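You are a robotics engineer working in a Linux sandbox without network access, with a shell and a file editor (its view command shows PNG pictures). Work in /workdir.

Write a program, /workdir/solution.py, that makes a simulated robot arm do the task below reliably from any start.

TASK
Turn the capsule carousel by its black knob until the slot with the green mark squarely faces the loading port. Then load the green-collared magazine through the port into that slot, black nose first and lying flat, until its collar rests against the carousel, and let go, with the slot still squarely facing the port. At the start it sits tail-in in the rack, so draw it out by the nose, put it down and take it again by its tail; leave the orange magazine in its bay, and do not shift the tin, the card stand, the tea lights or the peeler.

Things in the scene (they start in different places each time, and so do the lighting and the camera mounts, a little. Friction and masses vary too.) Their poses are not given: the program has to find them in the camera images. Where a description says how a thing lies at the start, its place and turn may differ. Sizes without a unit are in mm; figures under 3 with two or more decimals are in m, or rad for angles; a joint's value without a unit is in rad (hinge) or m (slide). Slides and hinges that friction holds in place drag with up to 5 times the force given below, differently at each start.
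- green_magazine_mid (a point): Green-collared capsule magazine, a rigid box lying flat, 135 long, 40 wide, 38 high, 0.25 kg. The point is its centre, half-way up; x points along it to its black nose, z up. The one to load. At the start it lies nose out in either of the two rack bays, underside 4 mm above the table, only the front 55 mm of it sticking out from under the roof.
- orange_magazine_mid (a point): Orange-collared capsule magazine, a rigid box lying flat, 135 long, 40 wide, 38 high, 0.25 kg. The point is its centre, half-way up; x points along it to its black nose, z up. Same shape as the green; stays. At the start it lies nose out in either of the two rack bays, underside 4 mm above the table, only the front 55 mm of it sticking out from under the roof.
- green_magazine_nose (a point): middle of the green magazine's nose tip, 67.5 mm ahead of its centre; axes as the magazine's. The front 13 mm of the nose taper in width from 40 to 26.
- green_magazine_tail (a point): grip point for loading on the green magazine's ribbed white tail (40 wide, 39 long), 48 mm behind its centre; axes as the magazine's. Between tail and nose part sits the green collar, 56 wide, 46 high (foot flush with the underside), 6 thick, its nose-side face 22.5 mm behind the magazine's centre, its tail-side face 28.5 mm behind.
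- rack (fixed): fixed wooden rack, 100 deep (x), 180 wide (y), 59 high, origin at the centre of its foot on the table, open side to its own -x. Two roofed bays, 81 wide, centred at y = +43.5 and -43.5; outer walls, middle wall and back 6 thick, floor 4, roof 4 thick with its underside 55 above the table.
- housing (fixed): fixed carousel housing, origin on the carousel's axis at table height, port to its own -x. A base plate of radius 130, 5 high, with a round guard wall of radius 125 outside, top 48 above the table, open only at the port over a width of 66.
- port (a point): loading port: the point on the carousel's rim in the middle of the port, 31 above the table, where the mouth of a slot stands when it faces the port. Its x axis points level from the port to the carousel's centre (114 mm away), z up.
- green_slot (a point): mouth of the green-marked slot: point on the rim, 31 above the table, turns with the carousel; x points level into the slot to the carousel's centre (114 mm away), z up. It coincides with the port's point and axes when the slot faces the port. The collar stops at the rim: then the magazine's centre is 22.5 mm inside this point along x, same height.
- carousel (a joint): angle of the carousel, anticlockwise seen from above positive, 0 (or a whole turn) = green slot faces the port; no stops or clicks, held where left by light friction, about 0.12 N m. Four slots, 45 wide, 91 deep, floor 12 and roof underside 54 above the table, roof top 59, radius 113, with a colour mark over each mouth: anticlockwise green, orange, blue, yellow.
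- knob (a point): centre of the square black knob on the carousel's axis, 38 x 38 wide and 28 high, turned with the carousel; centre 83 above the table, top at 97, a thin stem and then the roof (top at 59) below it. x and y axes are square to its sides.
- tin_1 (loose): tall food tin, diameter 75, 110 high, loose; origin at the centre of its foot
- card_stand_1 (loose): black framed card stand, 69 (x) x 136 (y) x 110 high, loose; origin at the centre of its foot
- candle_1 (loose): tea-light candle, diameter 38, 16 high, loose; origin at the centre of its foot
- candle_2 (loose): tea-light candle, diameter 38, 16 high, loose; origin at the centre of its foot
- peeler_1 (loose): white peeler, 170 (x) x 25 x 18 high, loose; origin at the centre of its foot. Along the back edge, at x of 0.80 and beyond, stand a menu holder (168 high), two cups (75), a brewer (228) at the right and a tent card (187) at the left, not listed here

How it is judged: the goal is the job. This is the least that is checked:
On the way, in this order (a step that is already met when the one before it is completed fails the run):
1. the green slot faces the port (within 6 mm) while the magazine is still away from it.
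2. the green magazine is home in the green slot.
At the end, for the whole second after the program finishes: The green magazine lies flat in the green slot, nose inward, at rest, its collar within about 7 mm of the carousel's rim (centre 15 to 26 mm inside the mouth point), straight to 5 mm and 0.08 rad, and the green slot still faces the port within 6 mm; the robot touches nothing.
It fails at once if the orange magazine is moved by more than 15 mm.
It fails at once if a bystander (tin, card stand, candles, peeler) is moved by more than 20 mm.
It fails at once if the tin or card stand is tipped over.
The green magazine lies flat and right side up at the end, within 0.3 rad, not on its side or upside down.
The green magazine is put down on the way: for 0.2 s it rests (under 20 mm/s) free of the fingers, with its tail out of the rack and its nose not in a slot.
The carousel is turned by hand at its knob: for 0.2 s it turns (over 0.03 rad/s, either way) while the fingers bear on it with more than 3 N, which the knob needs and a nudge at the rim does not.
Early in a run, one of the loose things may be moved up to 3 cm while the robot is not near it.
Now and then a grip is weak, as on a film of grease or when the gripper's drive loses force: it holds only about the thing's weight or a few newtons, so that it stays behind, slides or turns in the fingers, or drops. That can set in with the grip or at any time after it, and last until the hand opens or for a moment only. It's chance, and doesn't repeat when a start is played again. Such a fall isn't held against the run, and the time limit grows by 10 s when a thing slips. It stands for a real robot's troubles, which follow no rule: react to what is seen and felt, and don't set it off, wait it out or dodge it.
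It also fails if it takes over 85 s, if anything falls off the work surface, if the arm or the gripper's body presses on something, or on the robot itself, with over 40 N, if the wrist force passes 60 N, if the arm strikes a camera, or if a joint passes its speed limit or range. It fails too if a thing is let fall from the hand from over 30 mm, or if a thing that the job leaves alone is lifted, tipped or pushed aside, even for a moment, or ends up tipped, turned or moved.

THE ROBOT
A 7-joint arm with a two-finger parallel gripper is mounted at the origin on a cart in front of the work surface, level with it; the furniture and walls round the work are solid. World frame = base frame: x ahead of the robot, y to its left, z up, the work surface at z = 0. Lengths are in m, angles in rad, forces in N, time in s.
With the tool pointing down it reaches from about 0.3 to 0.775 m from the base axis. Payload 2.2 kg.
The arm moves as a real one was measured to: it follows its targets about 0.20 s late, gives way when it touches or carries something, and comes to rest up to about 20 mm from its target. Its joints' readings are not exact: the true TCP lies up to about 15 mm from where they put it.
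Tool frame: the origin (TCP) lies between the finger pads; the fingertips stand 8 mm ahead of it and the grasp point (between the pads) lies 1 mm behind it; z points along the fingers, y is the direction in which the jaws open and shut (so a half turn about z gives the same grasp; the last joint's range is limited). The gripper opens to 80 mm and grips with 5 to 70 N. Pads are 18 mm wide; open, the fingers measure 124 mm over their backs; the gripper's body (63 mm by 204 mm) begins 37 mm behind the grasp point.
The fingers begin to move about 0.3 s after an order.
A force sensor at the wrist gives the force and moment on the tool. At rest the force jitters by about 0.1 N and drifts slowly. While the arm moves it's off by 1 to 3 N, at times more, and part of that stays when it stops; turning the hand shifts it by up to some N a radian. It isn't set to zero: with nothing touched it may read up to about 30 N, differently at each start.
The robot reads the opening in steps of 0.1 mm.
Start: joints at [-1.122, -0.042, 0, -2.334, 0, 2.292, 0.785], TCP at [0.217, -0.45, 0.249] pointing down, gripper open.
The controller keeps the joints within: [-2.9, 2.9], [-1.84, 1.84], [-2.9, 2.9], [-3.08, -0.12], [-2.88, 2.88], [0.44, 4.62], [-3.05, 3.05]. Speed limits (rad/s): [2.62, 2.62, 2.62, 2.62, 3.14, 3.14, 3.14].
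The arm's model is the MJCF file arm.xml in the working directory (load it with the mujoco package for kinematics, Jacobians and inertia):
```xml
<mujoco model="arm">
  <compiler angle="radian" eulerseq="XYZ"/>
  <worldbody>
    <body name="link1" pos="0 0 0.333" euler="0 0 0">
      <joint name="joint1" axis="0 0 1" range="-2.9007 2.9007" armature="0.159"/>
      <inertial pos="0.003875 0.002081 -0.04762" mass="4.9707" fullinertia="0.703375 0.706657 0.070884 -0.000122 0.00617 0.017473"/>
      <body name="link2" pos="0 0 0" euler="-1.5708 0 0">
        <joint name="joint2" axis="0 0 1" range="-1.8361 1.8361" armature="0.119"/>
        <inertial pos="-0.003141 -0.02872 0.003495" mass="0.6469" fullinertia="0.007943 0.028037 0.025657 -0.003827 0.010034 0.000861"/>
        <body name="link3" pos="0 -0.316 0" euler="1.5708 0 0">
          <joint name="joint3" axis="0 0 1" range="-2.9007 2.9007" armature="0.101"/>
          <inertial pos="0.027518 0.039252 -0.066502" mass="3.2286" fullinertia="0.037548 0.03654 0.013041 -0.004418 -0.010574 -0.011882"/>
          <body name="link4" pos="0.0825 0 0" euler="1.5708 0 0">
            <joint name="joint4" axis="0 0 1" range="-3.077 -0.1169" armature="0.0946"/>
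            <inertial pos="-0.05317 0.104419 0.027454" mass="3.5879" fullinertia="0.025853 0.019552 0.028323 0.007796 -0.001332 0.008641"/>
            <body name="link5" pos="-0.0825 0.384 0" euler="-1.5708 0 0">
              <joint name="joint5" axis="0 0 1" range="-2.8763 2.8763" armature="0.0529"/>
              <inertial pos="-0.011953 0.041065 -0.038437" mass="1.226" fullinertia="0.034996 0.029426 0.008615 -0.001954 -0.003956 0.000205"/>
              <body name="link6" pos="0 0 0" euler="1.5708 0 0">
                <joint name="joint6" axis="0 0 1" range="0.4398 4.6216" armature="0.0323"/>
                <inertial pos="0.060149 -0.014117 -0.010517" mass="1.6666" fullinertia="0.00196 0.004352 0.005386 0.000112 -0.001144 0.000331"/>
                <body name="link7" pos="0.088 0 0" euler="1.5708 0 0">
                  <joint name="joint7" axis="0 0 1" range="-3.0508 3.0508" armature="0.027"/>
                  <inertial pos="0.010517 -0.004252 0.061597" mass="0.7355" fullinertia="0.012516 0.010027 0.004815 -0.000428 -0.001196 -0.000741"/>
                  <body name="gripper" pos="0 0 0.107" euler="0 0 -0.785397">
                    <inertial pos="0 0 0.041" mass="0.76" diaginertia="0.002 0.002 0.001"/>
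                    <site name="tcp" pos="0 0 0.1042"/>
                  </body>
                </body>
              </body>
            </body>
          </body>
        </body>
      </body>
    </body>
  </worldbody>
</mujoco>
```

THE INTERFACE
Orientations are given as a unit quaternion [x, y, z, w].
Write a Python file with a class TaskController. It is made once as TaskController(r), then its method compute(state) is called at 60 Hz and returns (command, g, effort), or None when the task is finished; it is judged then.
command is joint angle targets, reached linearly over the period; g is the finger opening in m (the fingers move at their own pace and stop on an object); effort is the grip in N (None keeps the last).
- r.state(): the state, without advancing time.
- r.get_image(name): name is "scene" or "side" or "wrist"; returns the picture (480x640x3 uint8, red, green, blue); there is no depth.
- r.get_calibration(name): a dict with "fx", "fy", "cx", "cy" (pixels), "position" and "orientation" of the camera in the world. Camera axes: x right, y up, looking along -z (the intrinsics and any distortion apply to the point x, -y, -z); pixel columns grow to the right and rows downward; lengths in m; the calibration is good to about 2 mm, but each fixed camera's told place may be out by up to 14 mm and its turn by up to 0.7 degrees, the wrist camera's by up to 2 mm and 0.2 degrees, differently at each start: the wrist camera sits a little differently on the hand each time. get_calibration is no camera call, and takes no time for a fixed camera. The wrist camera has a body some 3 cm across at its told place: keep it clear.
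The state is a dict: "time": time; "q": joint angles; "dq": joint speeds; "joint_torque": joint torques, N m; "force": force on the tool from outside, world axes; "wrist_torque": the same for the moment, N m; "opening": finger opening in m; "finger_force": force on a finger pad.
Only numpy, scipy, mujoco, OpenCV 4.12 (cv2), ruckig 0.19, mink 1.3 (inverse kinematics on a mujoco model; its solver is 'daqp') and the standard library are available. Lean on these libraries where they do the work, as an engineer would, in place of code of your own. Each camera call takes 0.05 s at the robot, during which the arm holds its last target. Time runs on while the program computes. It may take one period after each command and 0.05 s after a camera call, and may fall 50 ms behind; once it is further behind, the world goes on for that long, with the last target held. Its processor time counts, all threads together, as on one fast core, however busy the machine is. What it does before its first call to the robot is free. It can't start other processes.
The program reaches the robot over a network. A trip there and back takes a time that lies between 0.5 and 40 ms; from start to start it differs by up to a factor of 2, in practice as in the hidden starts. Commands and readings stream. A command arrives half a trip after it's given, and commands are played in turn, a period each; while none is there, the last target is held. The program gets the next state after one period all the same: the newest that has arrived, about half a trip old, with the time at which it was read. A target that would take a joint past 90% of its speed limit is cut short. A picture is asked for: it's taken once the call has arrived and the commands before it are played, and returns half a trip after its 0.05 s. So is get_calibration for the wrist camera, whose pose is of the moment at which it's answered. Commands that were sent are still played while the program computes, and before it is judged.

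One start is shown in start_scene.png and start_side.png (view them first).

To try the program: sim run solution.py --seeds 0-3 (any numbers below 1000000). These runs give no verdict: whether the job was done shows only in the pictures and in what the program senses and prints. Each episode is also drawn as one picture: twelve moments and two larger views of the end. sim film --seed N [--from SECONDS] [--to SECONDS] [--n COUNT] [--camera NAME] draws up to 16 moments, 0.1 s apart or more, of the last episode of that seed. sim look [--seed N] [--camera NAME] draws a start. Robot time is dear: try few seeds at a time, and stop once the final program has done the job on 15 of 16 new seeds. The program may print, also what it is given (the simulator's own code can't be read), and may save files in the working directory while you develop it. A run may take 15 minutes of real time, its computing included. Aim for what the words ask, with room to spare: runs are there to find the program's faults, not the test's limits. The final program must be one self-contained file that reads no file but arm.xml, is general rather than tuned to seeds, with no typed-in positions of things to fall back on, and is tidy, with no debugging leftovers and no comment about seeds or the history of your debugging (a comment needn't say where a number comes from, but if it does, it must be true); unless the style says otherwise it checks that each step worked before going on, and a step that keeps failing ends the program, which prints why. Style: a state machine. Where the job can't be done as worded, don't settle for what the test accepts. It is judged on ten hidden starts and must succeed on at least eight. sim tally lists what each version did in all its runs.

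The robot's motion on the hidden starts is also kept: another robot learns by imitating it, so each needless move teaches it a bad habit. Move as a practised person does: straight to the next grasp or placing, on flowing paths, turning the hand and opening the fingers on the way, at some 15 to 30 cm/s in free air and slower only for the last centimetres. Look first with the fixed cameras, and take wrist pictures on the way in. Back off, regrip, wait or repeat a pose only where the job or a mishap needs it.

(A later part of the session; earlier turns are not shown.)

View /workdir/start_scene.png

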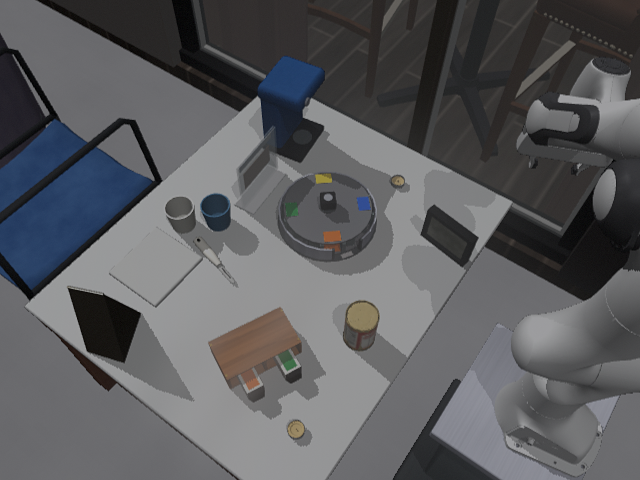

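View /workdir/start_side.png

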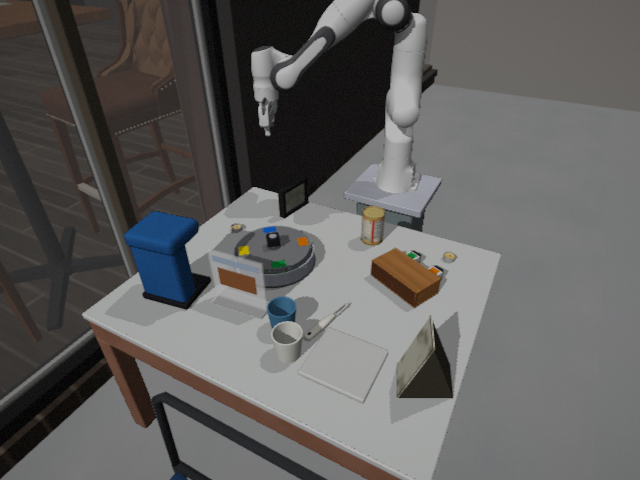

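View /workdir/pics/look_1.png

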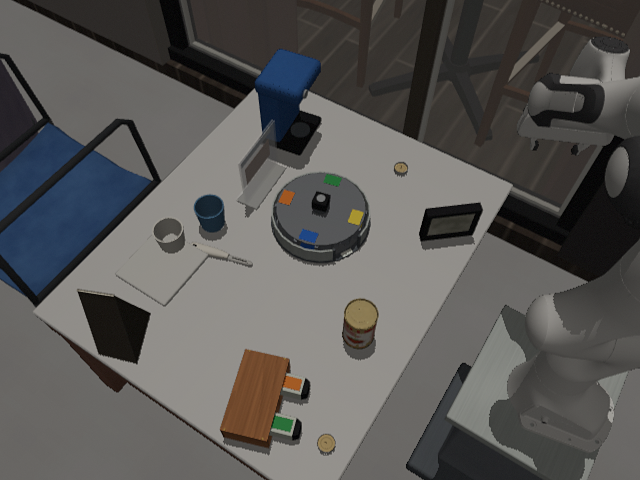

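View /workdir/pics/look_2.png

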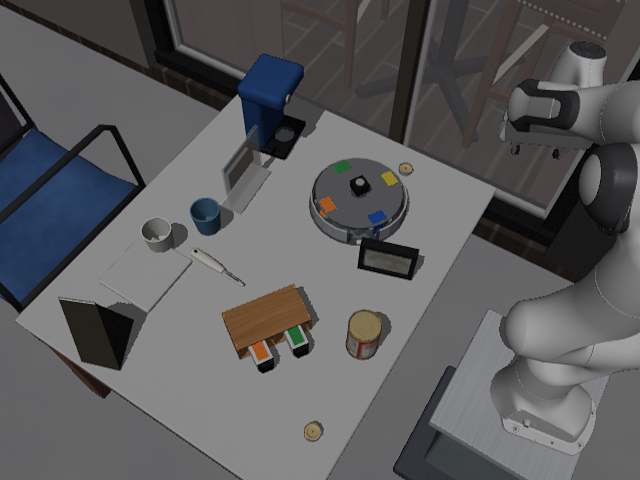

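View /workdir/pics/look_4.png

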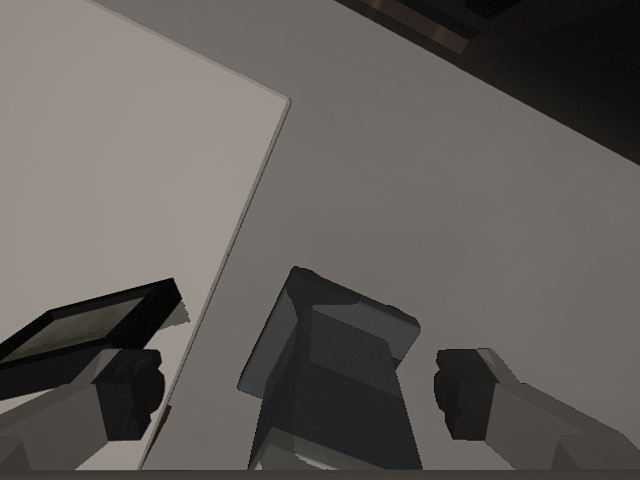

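```bash
cd /workdir; mkdir -p dev data; cat > dev/probe.py <<'E'
import numpy as np, pickle, time, os
class TaskController:
    def __init__(s,r):
        d={}
        for n in ("scene","side","wrist"):
            d[n]=(r.get_image(n),r.get_calibration(n))
        d['state']=r.state()
        print({n:d[n][1] for n in ("scene","side","wrist")}, d['state'], os.getcwd())
        pickle.dump(d,open("/workdir/data/p_%d.pkl"%(time.time()*1000),"wb"))
    def compute(s,st): return None
E
sim run dev/probe.py --seeds 0-1; ls data pics
```

```text
seed 0: ran (1.61 s)
  peaks (forces smoothed over 0.04 s; joint_speed as a share of its limit): {'wrist_N': 0.07, 'joint_speed': 0.0}
  printed:
    {'scene': {'fx': 588.5494229813999, 'fy': 588.5494229813999, 'cx': 314.365685820857, 'cy': 248.14120406968237, 'position': array([0.17234877, 0.59295891, 1.2600822 ]), 'orientation': array([-0.07470953,  0.26077309,  0.93147066, -0.24244233])}, 'side': {'fx': 430.2999275563559, 'fy': 430.2999275563559, 'cx': 323.9970465388831, 'cy': 233.72419729205583, 'position': array([1.4872083 , 0.48693353, 0.85797058]), 'orientation': array([0.22747837, 0.39151674, 0.76817241, 0.45263603])}, 'wrist': {'fx': 368.9833821122453, 'fy': 368.9833821122453, 'cx': 316.25262174725844, 'cy': 246.3568447730052, 'position': array([ 0.24306496, -0.51157962,  0.32852723]), 'orientation': array([ 0.03657419, -0.15912453,  0.96194421, -0.21910057])}} {'time': 0.2917, 'q': array([-1.12209749e+00, -3.61418864e-02,  1.00521449e-04, -2.33733934e+00,
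            2.11621100e-06,  2.29200041e+00,  7.85399471e-01]), 'dq': array([ 5.33453614e-05, -3.95747776e-04, -7.31855671e-04,  2.03654199e-03,
           -1.03270965e-03, -4.67101527e-04,  1.57879561e-04]), 'joint_torque': array([-9.36292877e-03, -2.78734550e+01,  1.32915869e-03,  2.16171807e+01,
            4.29033367e-01,  2.63273780e+00, -1.64146108e-02]), 'force': array([  7.36485153,  13.92184807, -23.88077998]), 'wrist_torque': array([ 0.43694755, -0.00403681,  0.12137785]), 'finger_force': 0.0, 'opening': 0.08051799999999999} /workdir
seed 1: ran (1.6 s)
  peaks (forces smoothed over 0.04 s; joint_speed as a share of its limit): {'wrist_N': 0.07, 'joint_speed': 0.0}
  printed:
    {'scene': {'fx': 588.5494229813999, 'fy': 588.5494229813999, 'cx': 314.365685820857, 'cy': 248.14120406968237, 'position': array([0.19198079, 0.61368053, 1.25508965]), 'orientation': array([-0.08089074,  0.26159671,  0.92237006, -0.27250196])}, 'side': {'fx': 430.2999275563559, 'fy': 430.2999275563559, 'cx': 323.9970465388831, 'cy': 233.72419729205583, 'position': array([1.50501379, 0.49109353, 0.88213455]), 'orientation': array([0.22365408, 0.38673264, 0.77000571, 0.45553038])}, 'wrist': {'fx': 368.9833821122453, 'fy': 368.9833821122453, 'cx': 316.25262174725844, 'cy': 246.3568447730052, 'position': array([ 0.24306515, -0.51157971,  0.32852914]), 'orientation': array([ 0.03657418, -0.1591245 ,  0.96194421, -0.21910057])}} {'time': 0.2833, 'q': array([-1.12209991e+00, -3.61391995e-02,  1.04010404e-04, -2.33733589e+00,
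            1.30861938e-06,  2.29200301e+00,  7.85401293e-01]), 'dq': array([-0.00043364, -0.00171839,  0.00021133,  0.00083906,  0.00036857,
            0.00035441,  0.00043443]), 'joint_torque': array([-2.57903056e-02, -2.78840732e+01, -8.28474905e-02,  2.16578161e+01,
            5.07031192e-01,  2.41847749e+00, -1.51785280e-02]), 'force': array([  2.28959158, -13.42645582,  -6.12070059]), 'wrist_torque': array([0.01032237, 0.00456146, 0.00030861]), 'finger_force': 0.0, 'opening': 0.08051799999999999} /workdir
2 run
data:
p_1799222080918.pkl
p_1799222081478.pkl

pics:
look_1.png
look_2.png
look_3.png
look_4.png
```

```bash
cd /workdir; sed -i '/print(/d' dev/probe.py; sim run dev/probe.py --seeds 2-23 | tail -3; cat > dev/common.py <<'E'
import numpy as np, cv2, pickle, glob
from scipy.spatial.transform import Rotation as Rot
def load(): return [pickle.load(open(f,'rb')) for f in sorted(glob.glob('/workdir/data/p_*.pkl'))]
def proj(c,P):
    R=Rot.from_quat(c['orientation']).as_matrix()@np.diag([1,-1,-1])
    p=(np.asarray(P)-c['position'])@R
    return np.stack([c['fx']*p[...,0]/p[...,2]+c['cx'],c['fy']*p[...,1]/p[...,2]+c['cy']],-1)
def ortho(im,c,z,x0=0.2,x1=0.9,y0=-0.5,y1=0.5,res=0.002):
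    X,Y=np.meshgrid(np.arange(x1,x0,-res),np.arange(y1,y0,-res),indexing='ij')
    uv=proj(c,np.stack([X,Y,np.full_like(X,z)],-1)).astype(np.float32)
    return cv2.remap(im,uv[...,0],uv[...,1],cv2.INTER_LINEAR)
def save(n,im): cv2.imwrite('/workdir/pics/'+n+'.png',im[...,::-1])
E
cd dev; python -c "
from common import *
D=load()
t=[ortho(*d['scene'],0.04) for d in D]
for k in range(2):
  save('o%d'%k,np.vstack([np.hstack(t[k*12+i*3:k*12+i*3+3]) for i in range(4)]))
"
```

View /workdir/pics/o0.png

View /workdir/pics/o1.png

```text
seed 23: ran (1.61 s)
  peaks (forces smoothed over 0.04 s; joint_speed as a share of its limit): {'wrist_N': 0.07, 'joint_speed': 0.0}
22 run
```

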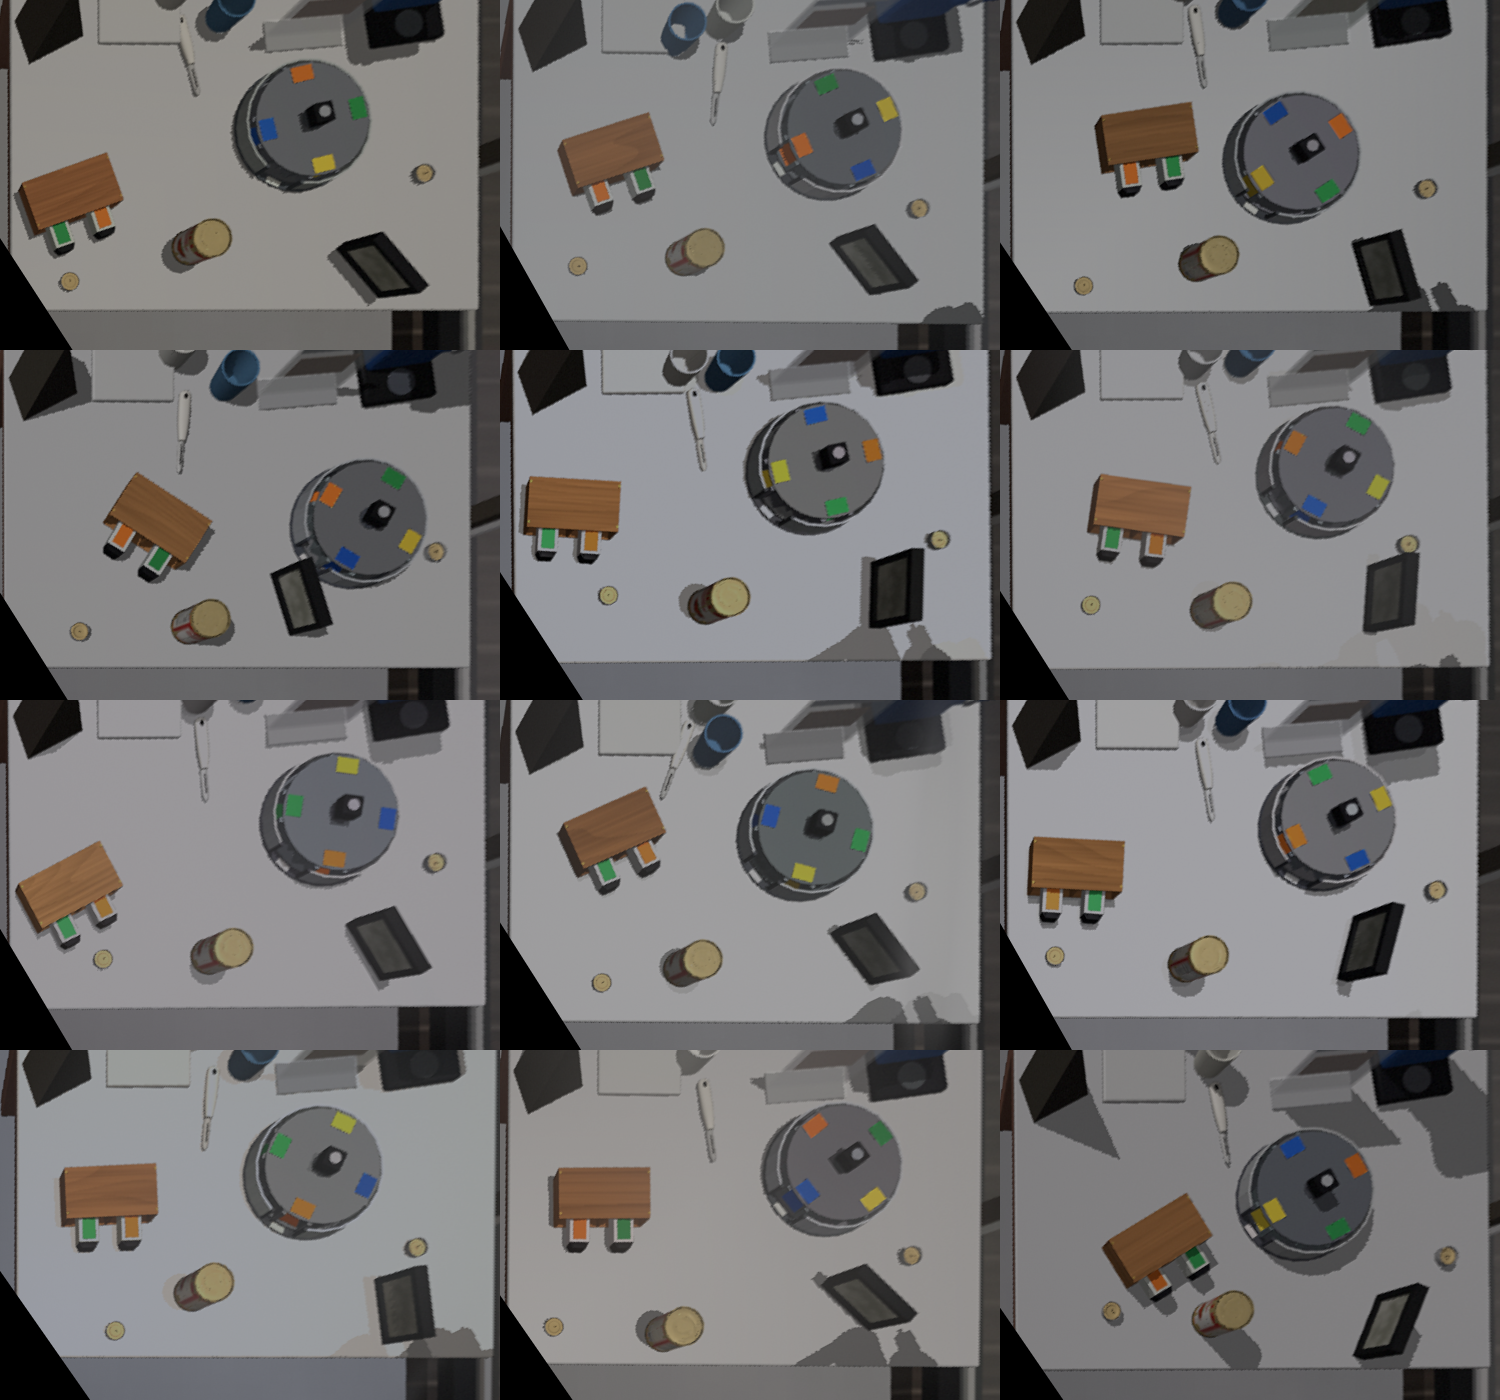

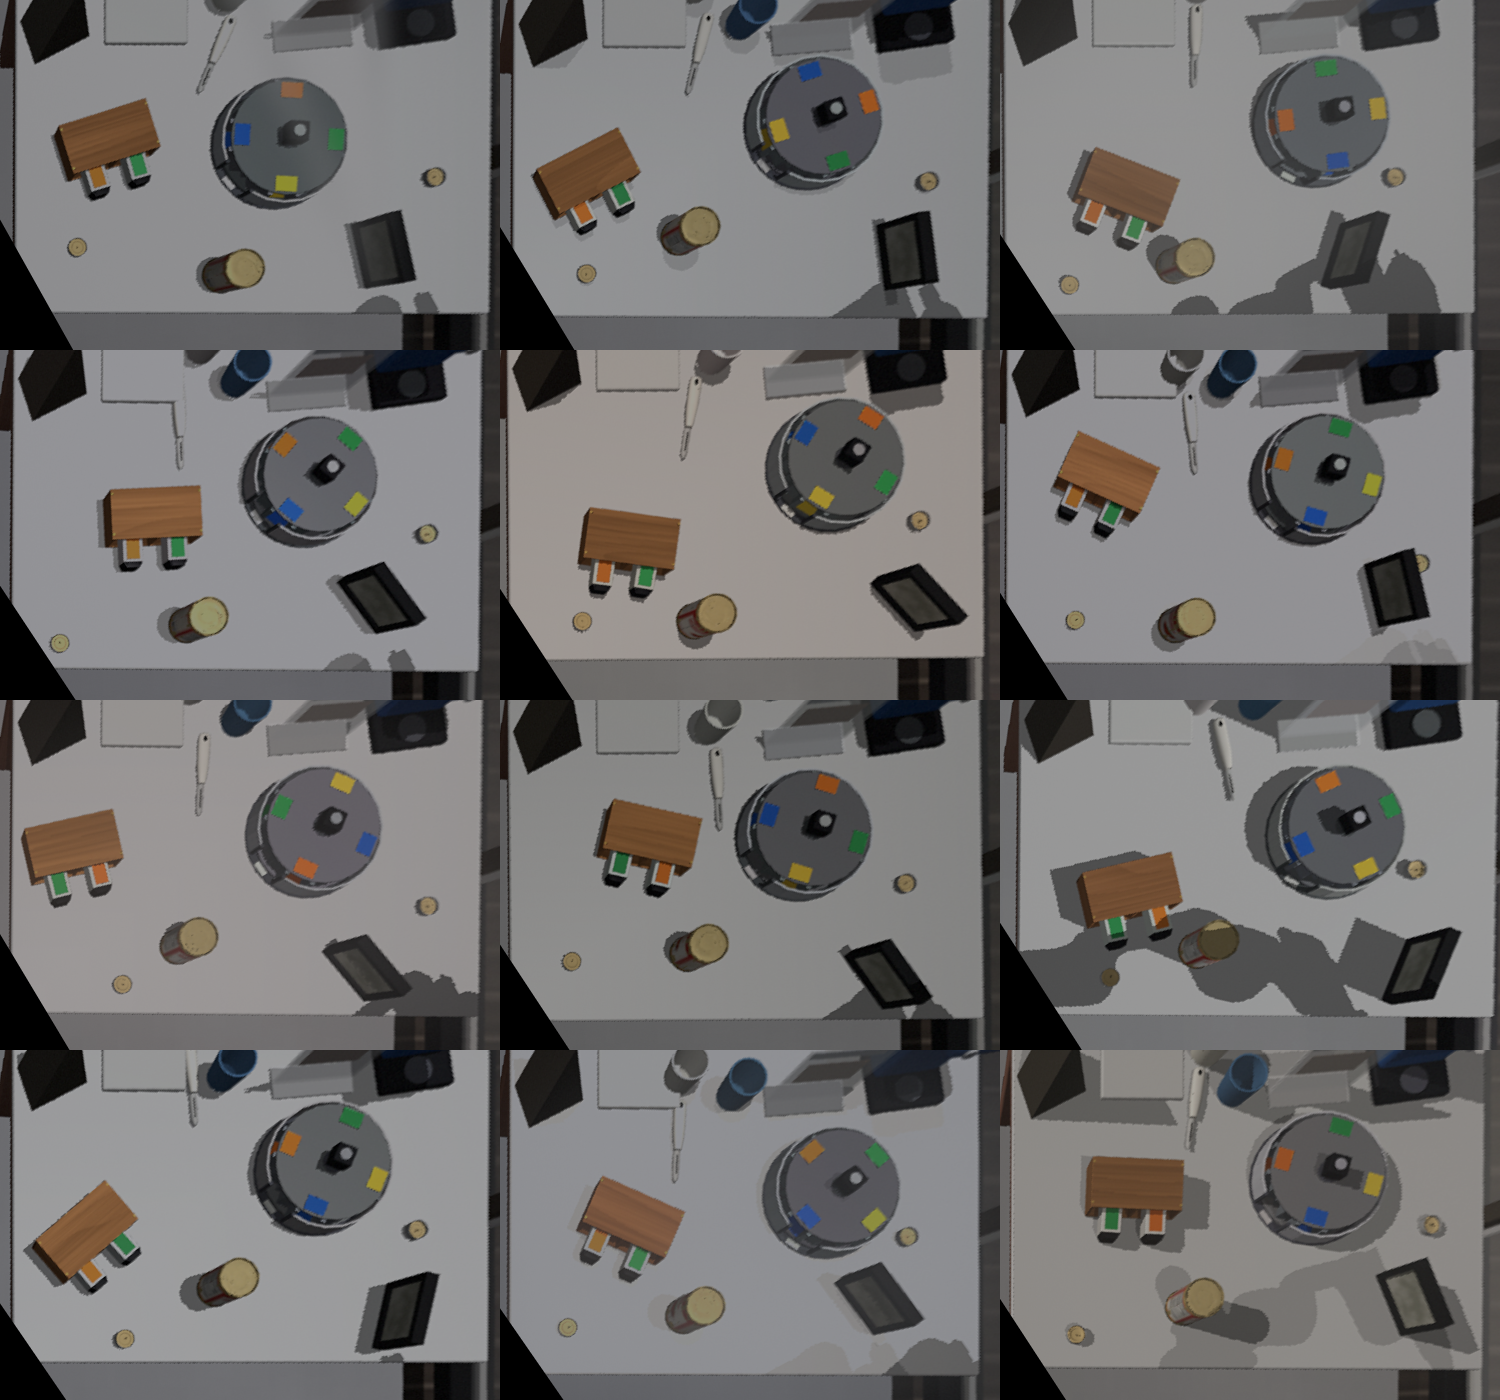

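```bash
cd /workdir/dev; python -c "
from common import *
D=load()
def crop(im,c,P,h=70,s=5):
    u,v=proj(c,np.array(P)).astype(int); u=min(max(u,h),640-h); v=min(max(v,h),480-h)
    return cv2.resize(im[v-h:v+h,u-h:u+h],None,fx=s,fy=s,interpolation=cv2.INTER_CUBIC)
d=D[11];e=D[23]
a=np.vstack([np.hstack([crop(*d['scene'],[.6,-.1,.03]),crop(*d['scene'],[.45,.13,.03])]),np.hstack([crop(*e['scene'],[.65,-.12,.03]),crop(*d['side'],[.45,.13,.03])])])
save('z',np.clip(a*1.5,0,255).astype(np.uint8))
"
```

View /workdir/pics/z.png

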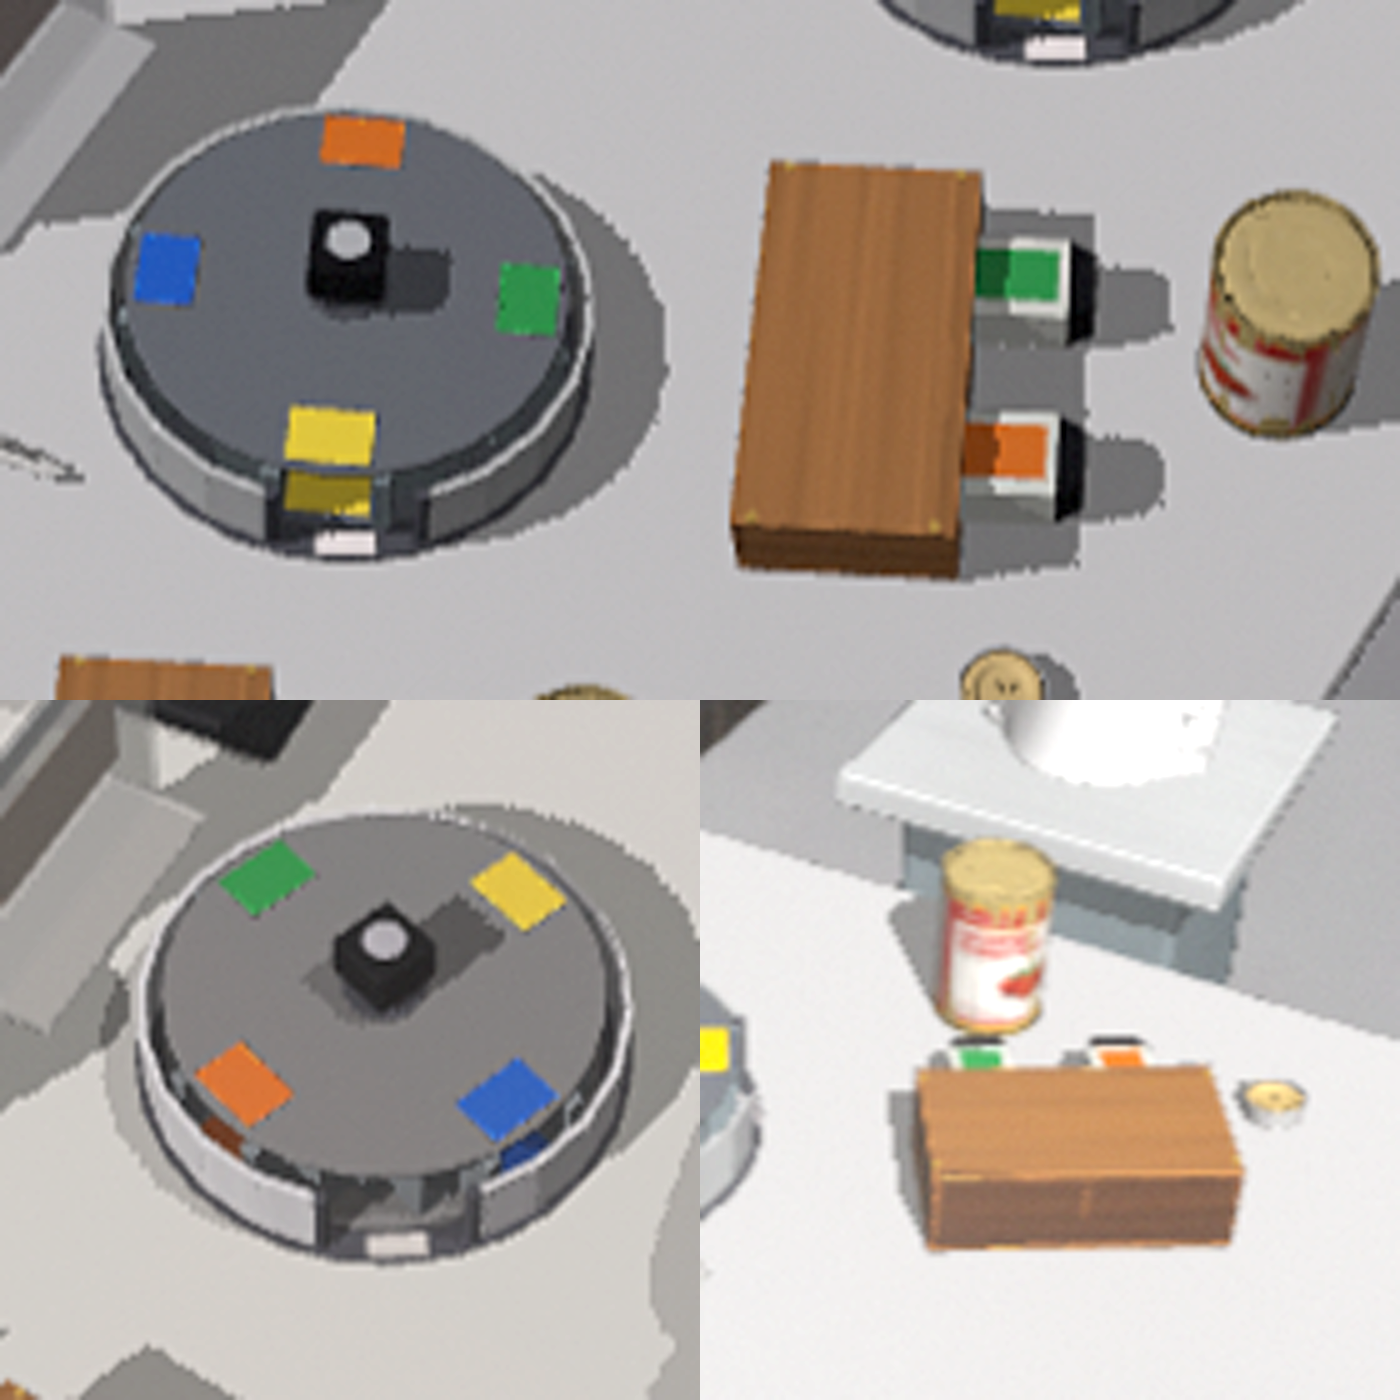

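```bash
cd /workdir; cat > dev/survey.py <<'E'
import numpy as np, pickle, time, mujoco
from scipy.spatial.transform import Rotation as Rot
m=mujoco.MjModel.from_xml_path('arm.xml'); d=mujoco.MjData(m)
def fk(q):
    d.qpos[:]=q; mujoco.mj_kinematics(m,d); mujoco.mj_comPos(m,d)
    return d.site_xpos[0].copy(), d.site_xmat[0].reshape(3,3).copy()
def down(y): return Rot.from_euler('z',y).as_matrix()@np.diag([1,-1,-1])
def ik(p,R,q):
    q=q.copy()
    for i in range(4):
        a,B=fk(q); J=np.zeros((6,7)); mujoco.mj_jacSite(m,d,J[:3],J[3:],0)
        e=np.r_[p-a,Rot.from_matrix(R@B.T).as_rotvec()]
        k=[0,1,3,4,5,6]; q[k]+=np.linalg.solve(J[:,k].T@J[:,k]+1e-6*np.eye(6),J[:,k].T@e)
    return q
class TaskController:
    def __init__(s,r):
        s.r=r; s.log=[]; s.pics=[]; s.st=r.state(); s.q=np.array([-1.122,-0.042,0,-2.334,0,2.292,0.785]); s.g=s.run(); s.op=0.08
        p,R=fk(s.q); s.x=np.r_[p,np.arctan2(R[1,0],R[0,0])]; print(s.x,R)
    def pic(s,tag,n='wrist'):
        a=s.r.state(); im=s.r.get_image(n); b=s.r.state(); c=s.r.get_calibration(n); e=s.r.state()
        s.pics.append((tag,im,c,a,b,e))
    def move(s,x,T,pics=()):
        x0=s.x; x=np.array(x); N=int(T*60)
        for i in range(1,N+1):
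            u=i/N; u=u**3*(10-15*u+6*u*u); s.x=x0+(x-x0)*u
            s.q=ik(s.x[:3],down(s.x[3]),s.q); yield
            if i in pics: s.pic('mv')
    def wait(s,T):
        for i in range(int(T*60)): yield
    def run(s):
        s.pic('scene','scene'); s.pic('side','side')
        for x,T,p in [([.56,-.06,.25,-.7],2.2,(100,)),([.65,-.11,.19,-.7],1,(25,)),([.65,-.11,.13,1.0],1.5,()),([.6,-.05,.17,2.2],1.3,()),([.53,.03,.13,-.7],2.2,(66,)),([.44,.33,.2,.3],2,(90,)),([.44,.33,.13,.3],1,())]:
            yield from s.move(x,T,p); yield from s.wait(.9); s.pic('rest')
        s.op=0.0; yield from s.wait(1.5); s.pic('shut')
        pickle.dump((s.log,s.pics),open('/workdir/data/survey.pkl','wb'))
    def compute(s,st):
        s.st=st
        try: next(s.g)
        except StopIteration: return None
        s.log.append((st,s.q.copy(),s.x.copy(),s.op))
        return s.q,s.op,40
E
sim run dev/survey.py --seeds 1; cd dev; python -c "
from common import *
log,pics=pickle.load(open('../data/survey.pkl','rb'))
for t,im,c,a,b,e in pics: print(t,a['time'],b['time'],e['time'],c['position'])
ims=[p[1] for p in pics[2:]]
print(len(ims))
save('z',np.vstack([np.hstack(ims[i*3:i*3+3]) for i in range(4)]))
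"
```

View /workdir/pics/z.png

```text
seed 1: ran (22.03 s)
  peaks (forces smoothed over 0.04 s; joint_speed as a share of its limit): {'wrist_N': 2.1, 'joint_speed': 0.64}
  printed:
    [ 0.21695319 -0.45050275  0.24939274 -1.12160269] [[ 4.34239304e-01 -9.00797550e-01  6.61305726e-06]
     [-9.00797550e-01 -4.34239304e-01  3.18466167e-06]
     [ 2.91395168e-09 -7.33993105e-06 -1.00000000e+00]]
seed 1 drawn, picture: /workdir/pics/film_25_1.png
1 run
scene 0.0 0.075 0.075 [0.19198079 0.61368053 1.25508965]
side 0.075 0.1583 0.1583 [1.50501379 0.49109353 0.88213455]
mv 1.825 1.925 1.9583 [ 0.5464359  -0.15868475  0.33281857]
rest 3.3917 3.4917 3.525 [ 0.60493456 -0.10480158  0.32725604]
mv 3.9417 4.0417 4.075 [ 0.61692629 -0.11181691  0.32058103]
rest 5.5583 5.6583 5.6917 [ 0.69432614 -0.15436978  0.26731345]
rest 8.0917 8.1917 8.225 [ 0.68527045 -0.05343355  0.20920442]
rest 10.425 10.5167 10.55 [0.5672445  0.0054161  0.24599783]
mv 11.65 11.7417 11.775 [0.61032128 0.03947309 0.22599876]
rest 13.775 13.8667 13.9 [ 0.58386848 -0.01808072  0.20333212]
mv 15.4 15.4917 15.525 [0.5187529  0.28647732 0.26221244]
rest 16.925 17.0167 17.05 [0.50097204 0.34267417 0.27846679]
rest 18.95 19.0417 19.0833 [0.50275712 0.34409479 0.20713868]
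shut 20.5833 20.675 20.7167 [0.50275776 0.34409557 0.20713973]
12
```

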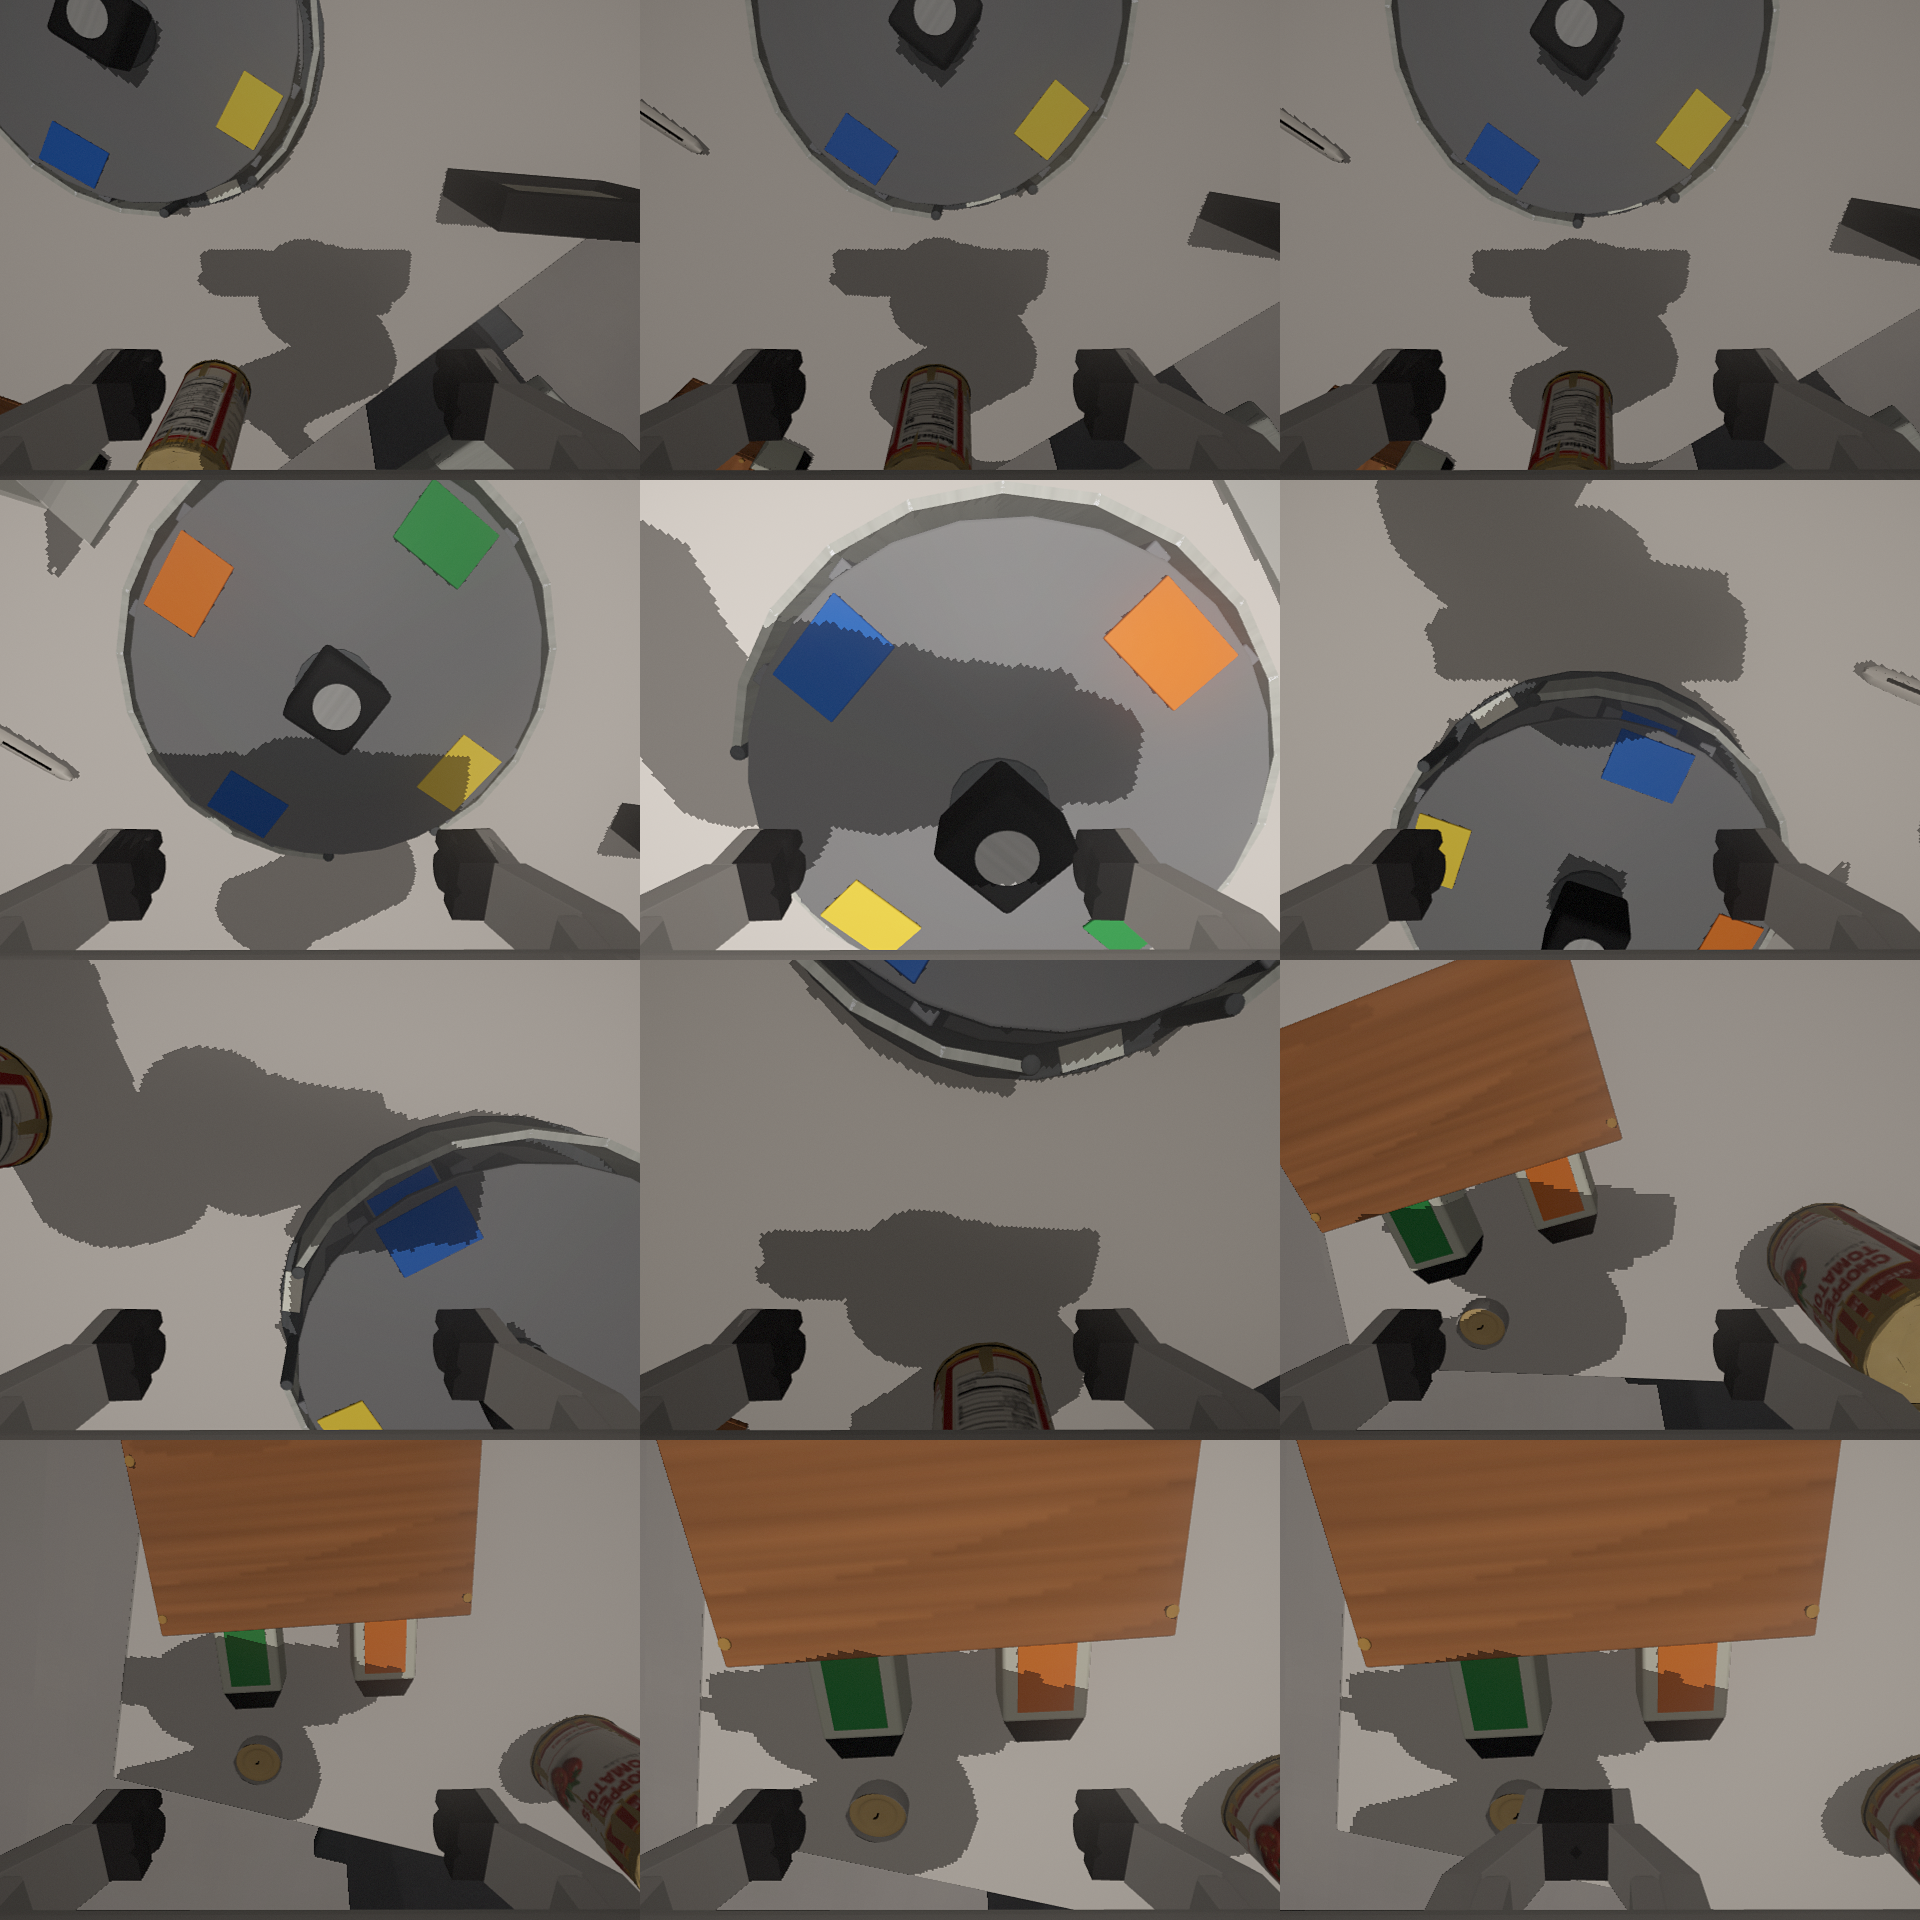

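```bash
cd /workdir; cat >> dev/common.py <<'E'
import mujoco
_m=mujoco.MjModel.from_xml_path('/workdir/arm.xml'); _d=mujoco.MjData(_m)
def fk(q):
    _d.qpos[:]=q; mujoco.mj_kinematics(_m,_d); return _d.site_xpos[0].copy(), _d.site_xmat[0].reshape(3,3).copy()
def plot(name,t,panels,W=1500,H=230,marks=()):
    out=[]; cols=[(220,0,0),(0,150,0),(0,0,230),(200,130,0),(150,0,180),(0,160,160),(60,60,60)]
    t=np.asarray(t); fx=lambda v:50+(v-t[0])/(t[-1]-t[0])*(W-60)
    for title,Y in panels:
        Y=np.asarray(Y,float).reshape(len(t),-1); im=np.full((H,W,3),255,np.uint8); lo,hi=np.nanmin(Y),np.nanmax(Y)+1e-9
        fy=lambda v:H-15-(v-lo)/(hi-lo)*(H-30)
        for v in np.linspace(lo,hi,5):
            cv2.line(im,(50,int(fy(v))),(W,int(fy(v))),(225,)*3); cv2.putText(im,'%.3g'%v,(0,int(fy(v))),0,.4,(0,0,0))
        for v in range(int(t[0])+1,int(t[-1])+1):
            cv2.line(im,(int(fx(v)),0),(int(fx(v)),H),(225,)*3); cv2.putText(im,str(v),(int(fx(v)),H-2),0,.4,(0,0,0))
        for i,(v,s) in enumerate(marks):
            if t[0]<=v<=t[-1]: cv2.line(im,(int(fx(v)),0),(int(fx(v)),H),(150,150,255)); cv2.putText(im,s,(int(fx(v)),25+10*(i%3)),0,.35,(0,0,0))
        for k in range(Y.shape[1]): cv2.polylines(im,[np.c_[fx(t),fy(Y[:,k])].astype(np.int32)],False,cols[k%7],1,cv2.LINE_AA)
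        cv2.putText(im,title,(60,12),0,.5,(0,0,0)); out.append(im)
    save(name,np.vstack(out))
E
cd dev; python -c "
from common import *
np.set_printoptions(precision=4,suppress=True,linewidth=150)
log,pics=pickle.load(open('../data/survey.pkl','rb'))
t=np.array([l[0]['time'] for l in log]); q=np.array([l[0]['q'] for l in log]); qc=np.array([l[1] for l in log])
qd=np.stack([np.interp(t-.2,t,qc[:,k]) for k in range(7)],1)
P=np.array([fk(a)[0] for a in q]); Pd=np.array([fk(a)[0] for a in qd])
F=np.array([l[0]['force'] for l in log]);M=np.array([l[0]['wrist_torque'] for l in log])
plot('z',t,[('qc',qc-qc[0]),('q-qd',q-qd),('P-Pd',(P-Pd)*1e3),('F',F-F[0]),('M',M-M[0]),('op',[l[0]['opening'] for l in log])])
for tag,im,c,a,b,e in pics[2:]:
  p,R=fk(e['q']); print(tag,R.T@(c['position']-p),Rot.from_matrix(R.T@Rot.from_quat(c['orientation']).as_matrix()@np.diag([1,-1,-1])).as_quat(), np.interp(e['time']+.5,t,qc[:,0])*0+ (qc[np.searchsorted(t,a['time'])-1]-e['q']) if tag!='mv' else '')
print(np.diff(t)[:30])
"
```

View /workdir/pics/z.png

```text
mv [ 0.0674  0.003  -0.0841] [-0.1124 -0.1121  0.6985  0.6978] 
rest [ 0.0674  0.003  -0.0841] [-0.1124 -0.1121  0.6985  0.6978] [ 0.0109  0.0053 -0.0104  0.0271 -0.     -0.0229  0.014 ]
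mv [ 0.0674  0.003  -0.0841] [-0.1124 -0.1121  0.6985  0.6978] 
rest [ 0.0674  0.003  -0.0841] [-0.1124 -0.1121  0.6985  0.6978] [-0.0014  0.0044 -0.0005  0.0268 -0.     -0.0228 -0.0151]
rest [ 0.0674  0.003  -0.0841] [-0.1124 -0.1121  0.6985  0.6978] [-0.0014  0.0008 -0.0005  0.0083 -0.      0.0151 -0.0154]
rest [ 0.0674  0.003  -0.0841] [-0.1124 -0.1121  0.6985  0.6978] [ 0.003  -0.0298 -0.0012 -0.0258 -0.      0.0211 -0.0132]
mv [ 0.0674  0.003  -0.0841] [-0.1124 -0.1121  0.6985  0.6978] 
rest [ 0.0674  0.003  -0.0841] [-0.1124 -0.1121  0.6985  0.6978] [ 0.0072 -0.0314 -0.0011 -0.025  -0.      0.0214  0.0187]
mv [ 0.0674  0.003  -0.0841] [-0.1124 -0.1121  0.6985  0.6978] 
rest [ 0.0674  0.003  -0.0841] [-0.1124 -0.1121  0.6985  0.6978] [ 0.0077  0.005  -0.0076  0.0251 -0.     -0.0217 -0.0141]
rest [ 0.0674  0.003  -0.0841] [-0.1124 -0.1121  0.6985  0.6978] [ 0.0077 -0.0063 -0.0076  0.0013 -0.      0.0167 -0.0141]
shut [ 0.0674  0.003  -0.0841] [-0.1124 -0.1121  0.6985  0.6978] [ 0.0077 -0.0063 -0.0076  0.0014 -0.      0.0167 -0.0141]
[0.175  0.0167 0.0166 0.0167 0.0167 0.0166 0.0167 0.0167 0.0166 0.0167 0.0167 0.0166 0.0167 0.0167 0.0166 0.0167 0.0167 0.0166 0.0167 0.0167 0.0166
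 0.0167 0.0167 0.0166 0.0167 0.0167 0.0166 0.0167 0.0167 0.0166]
```

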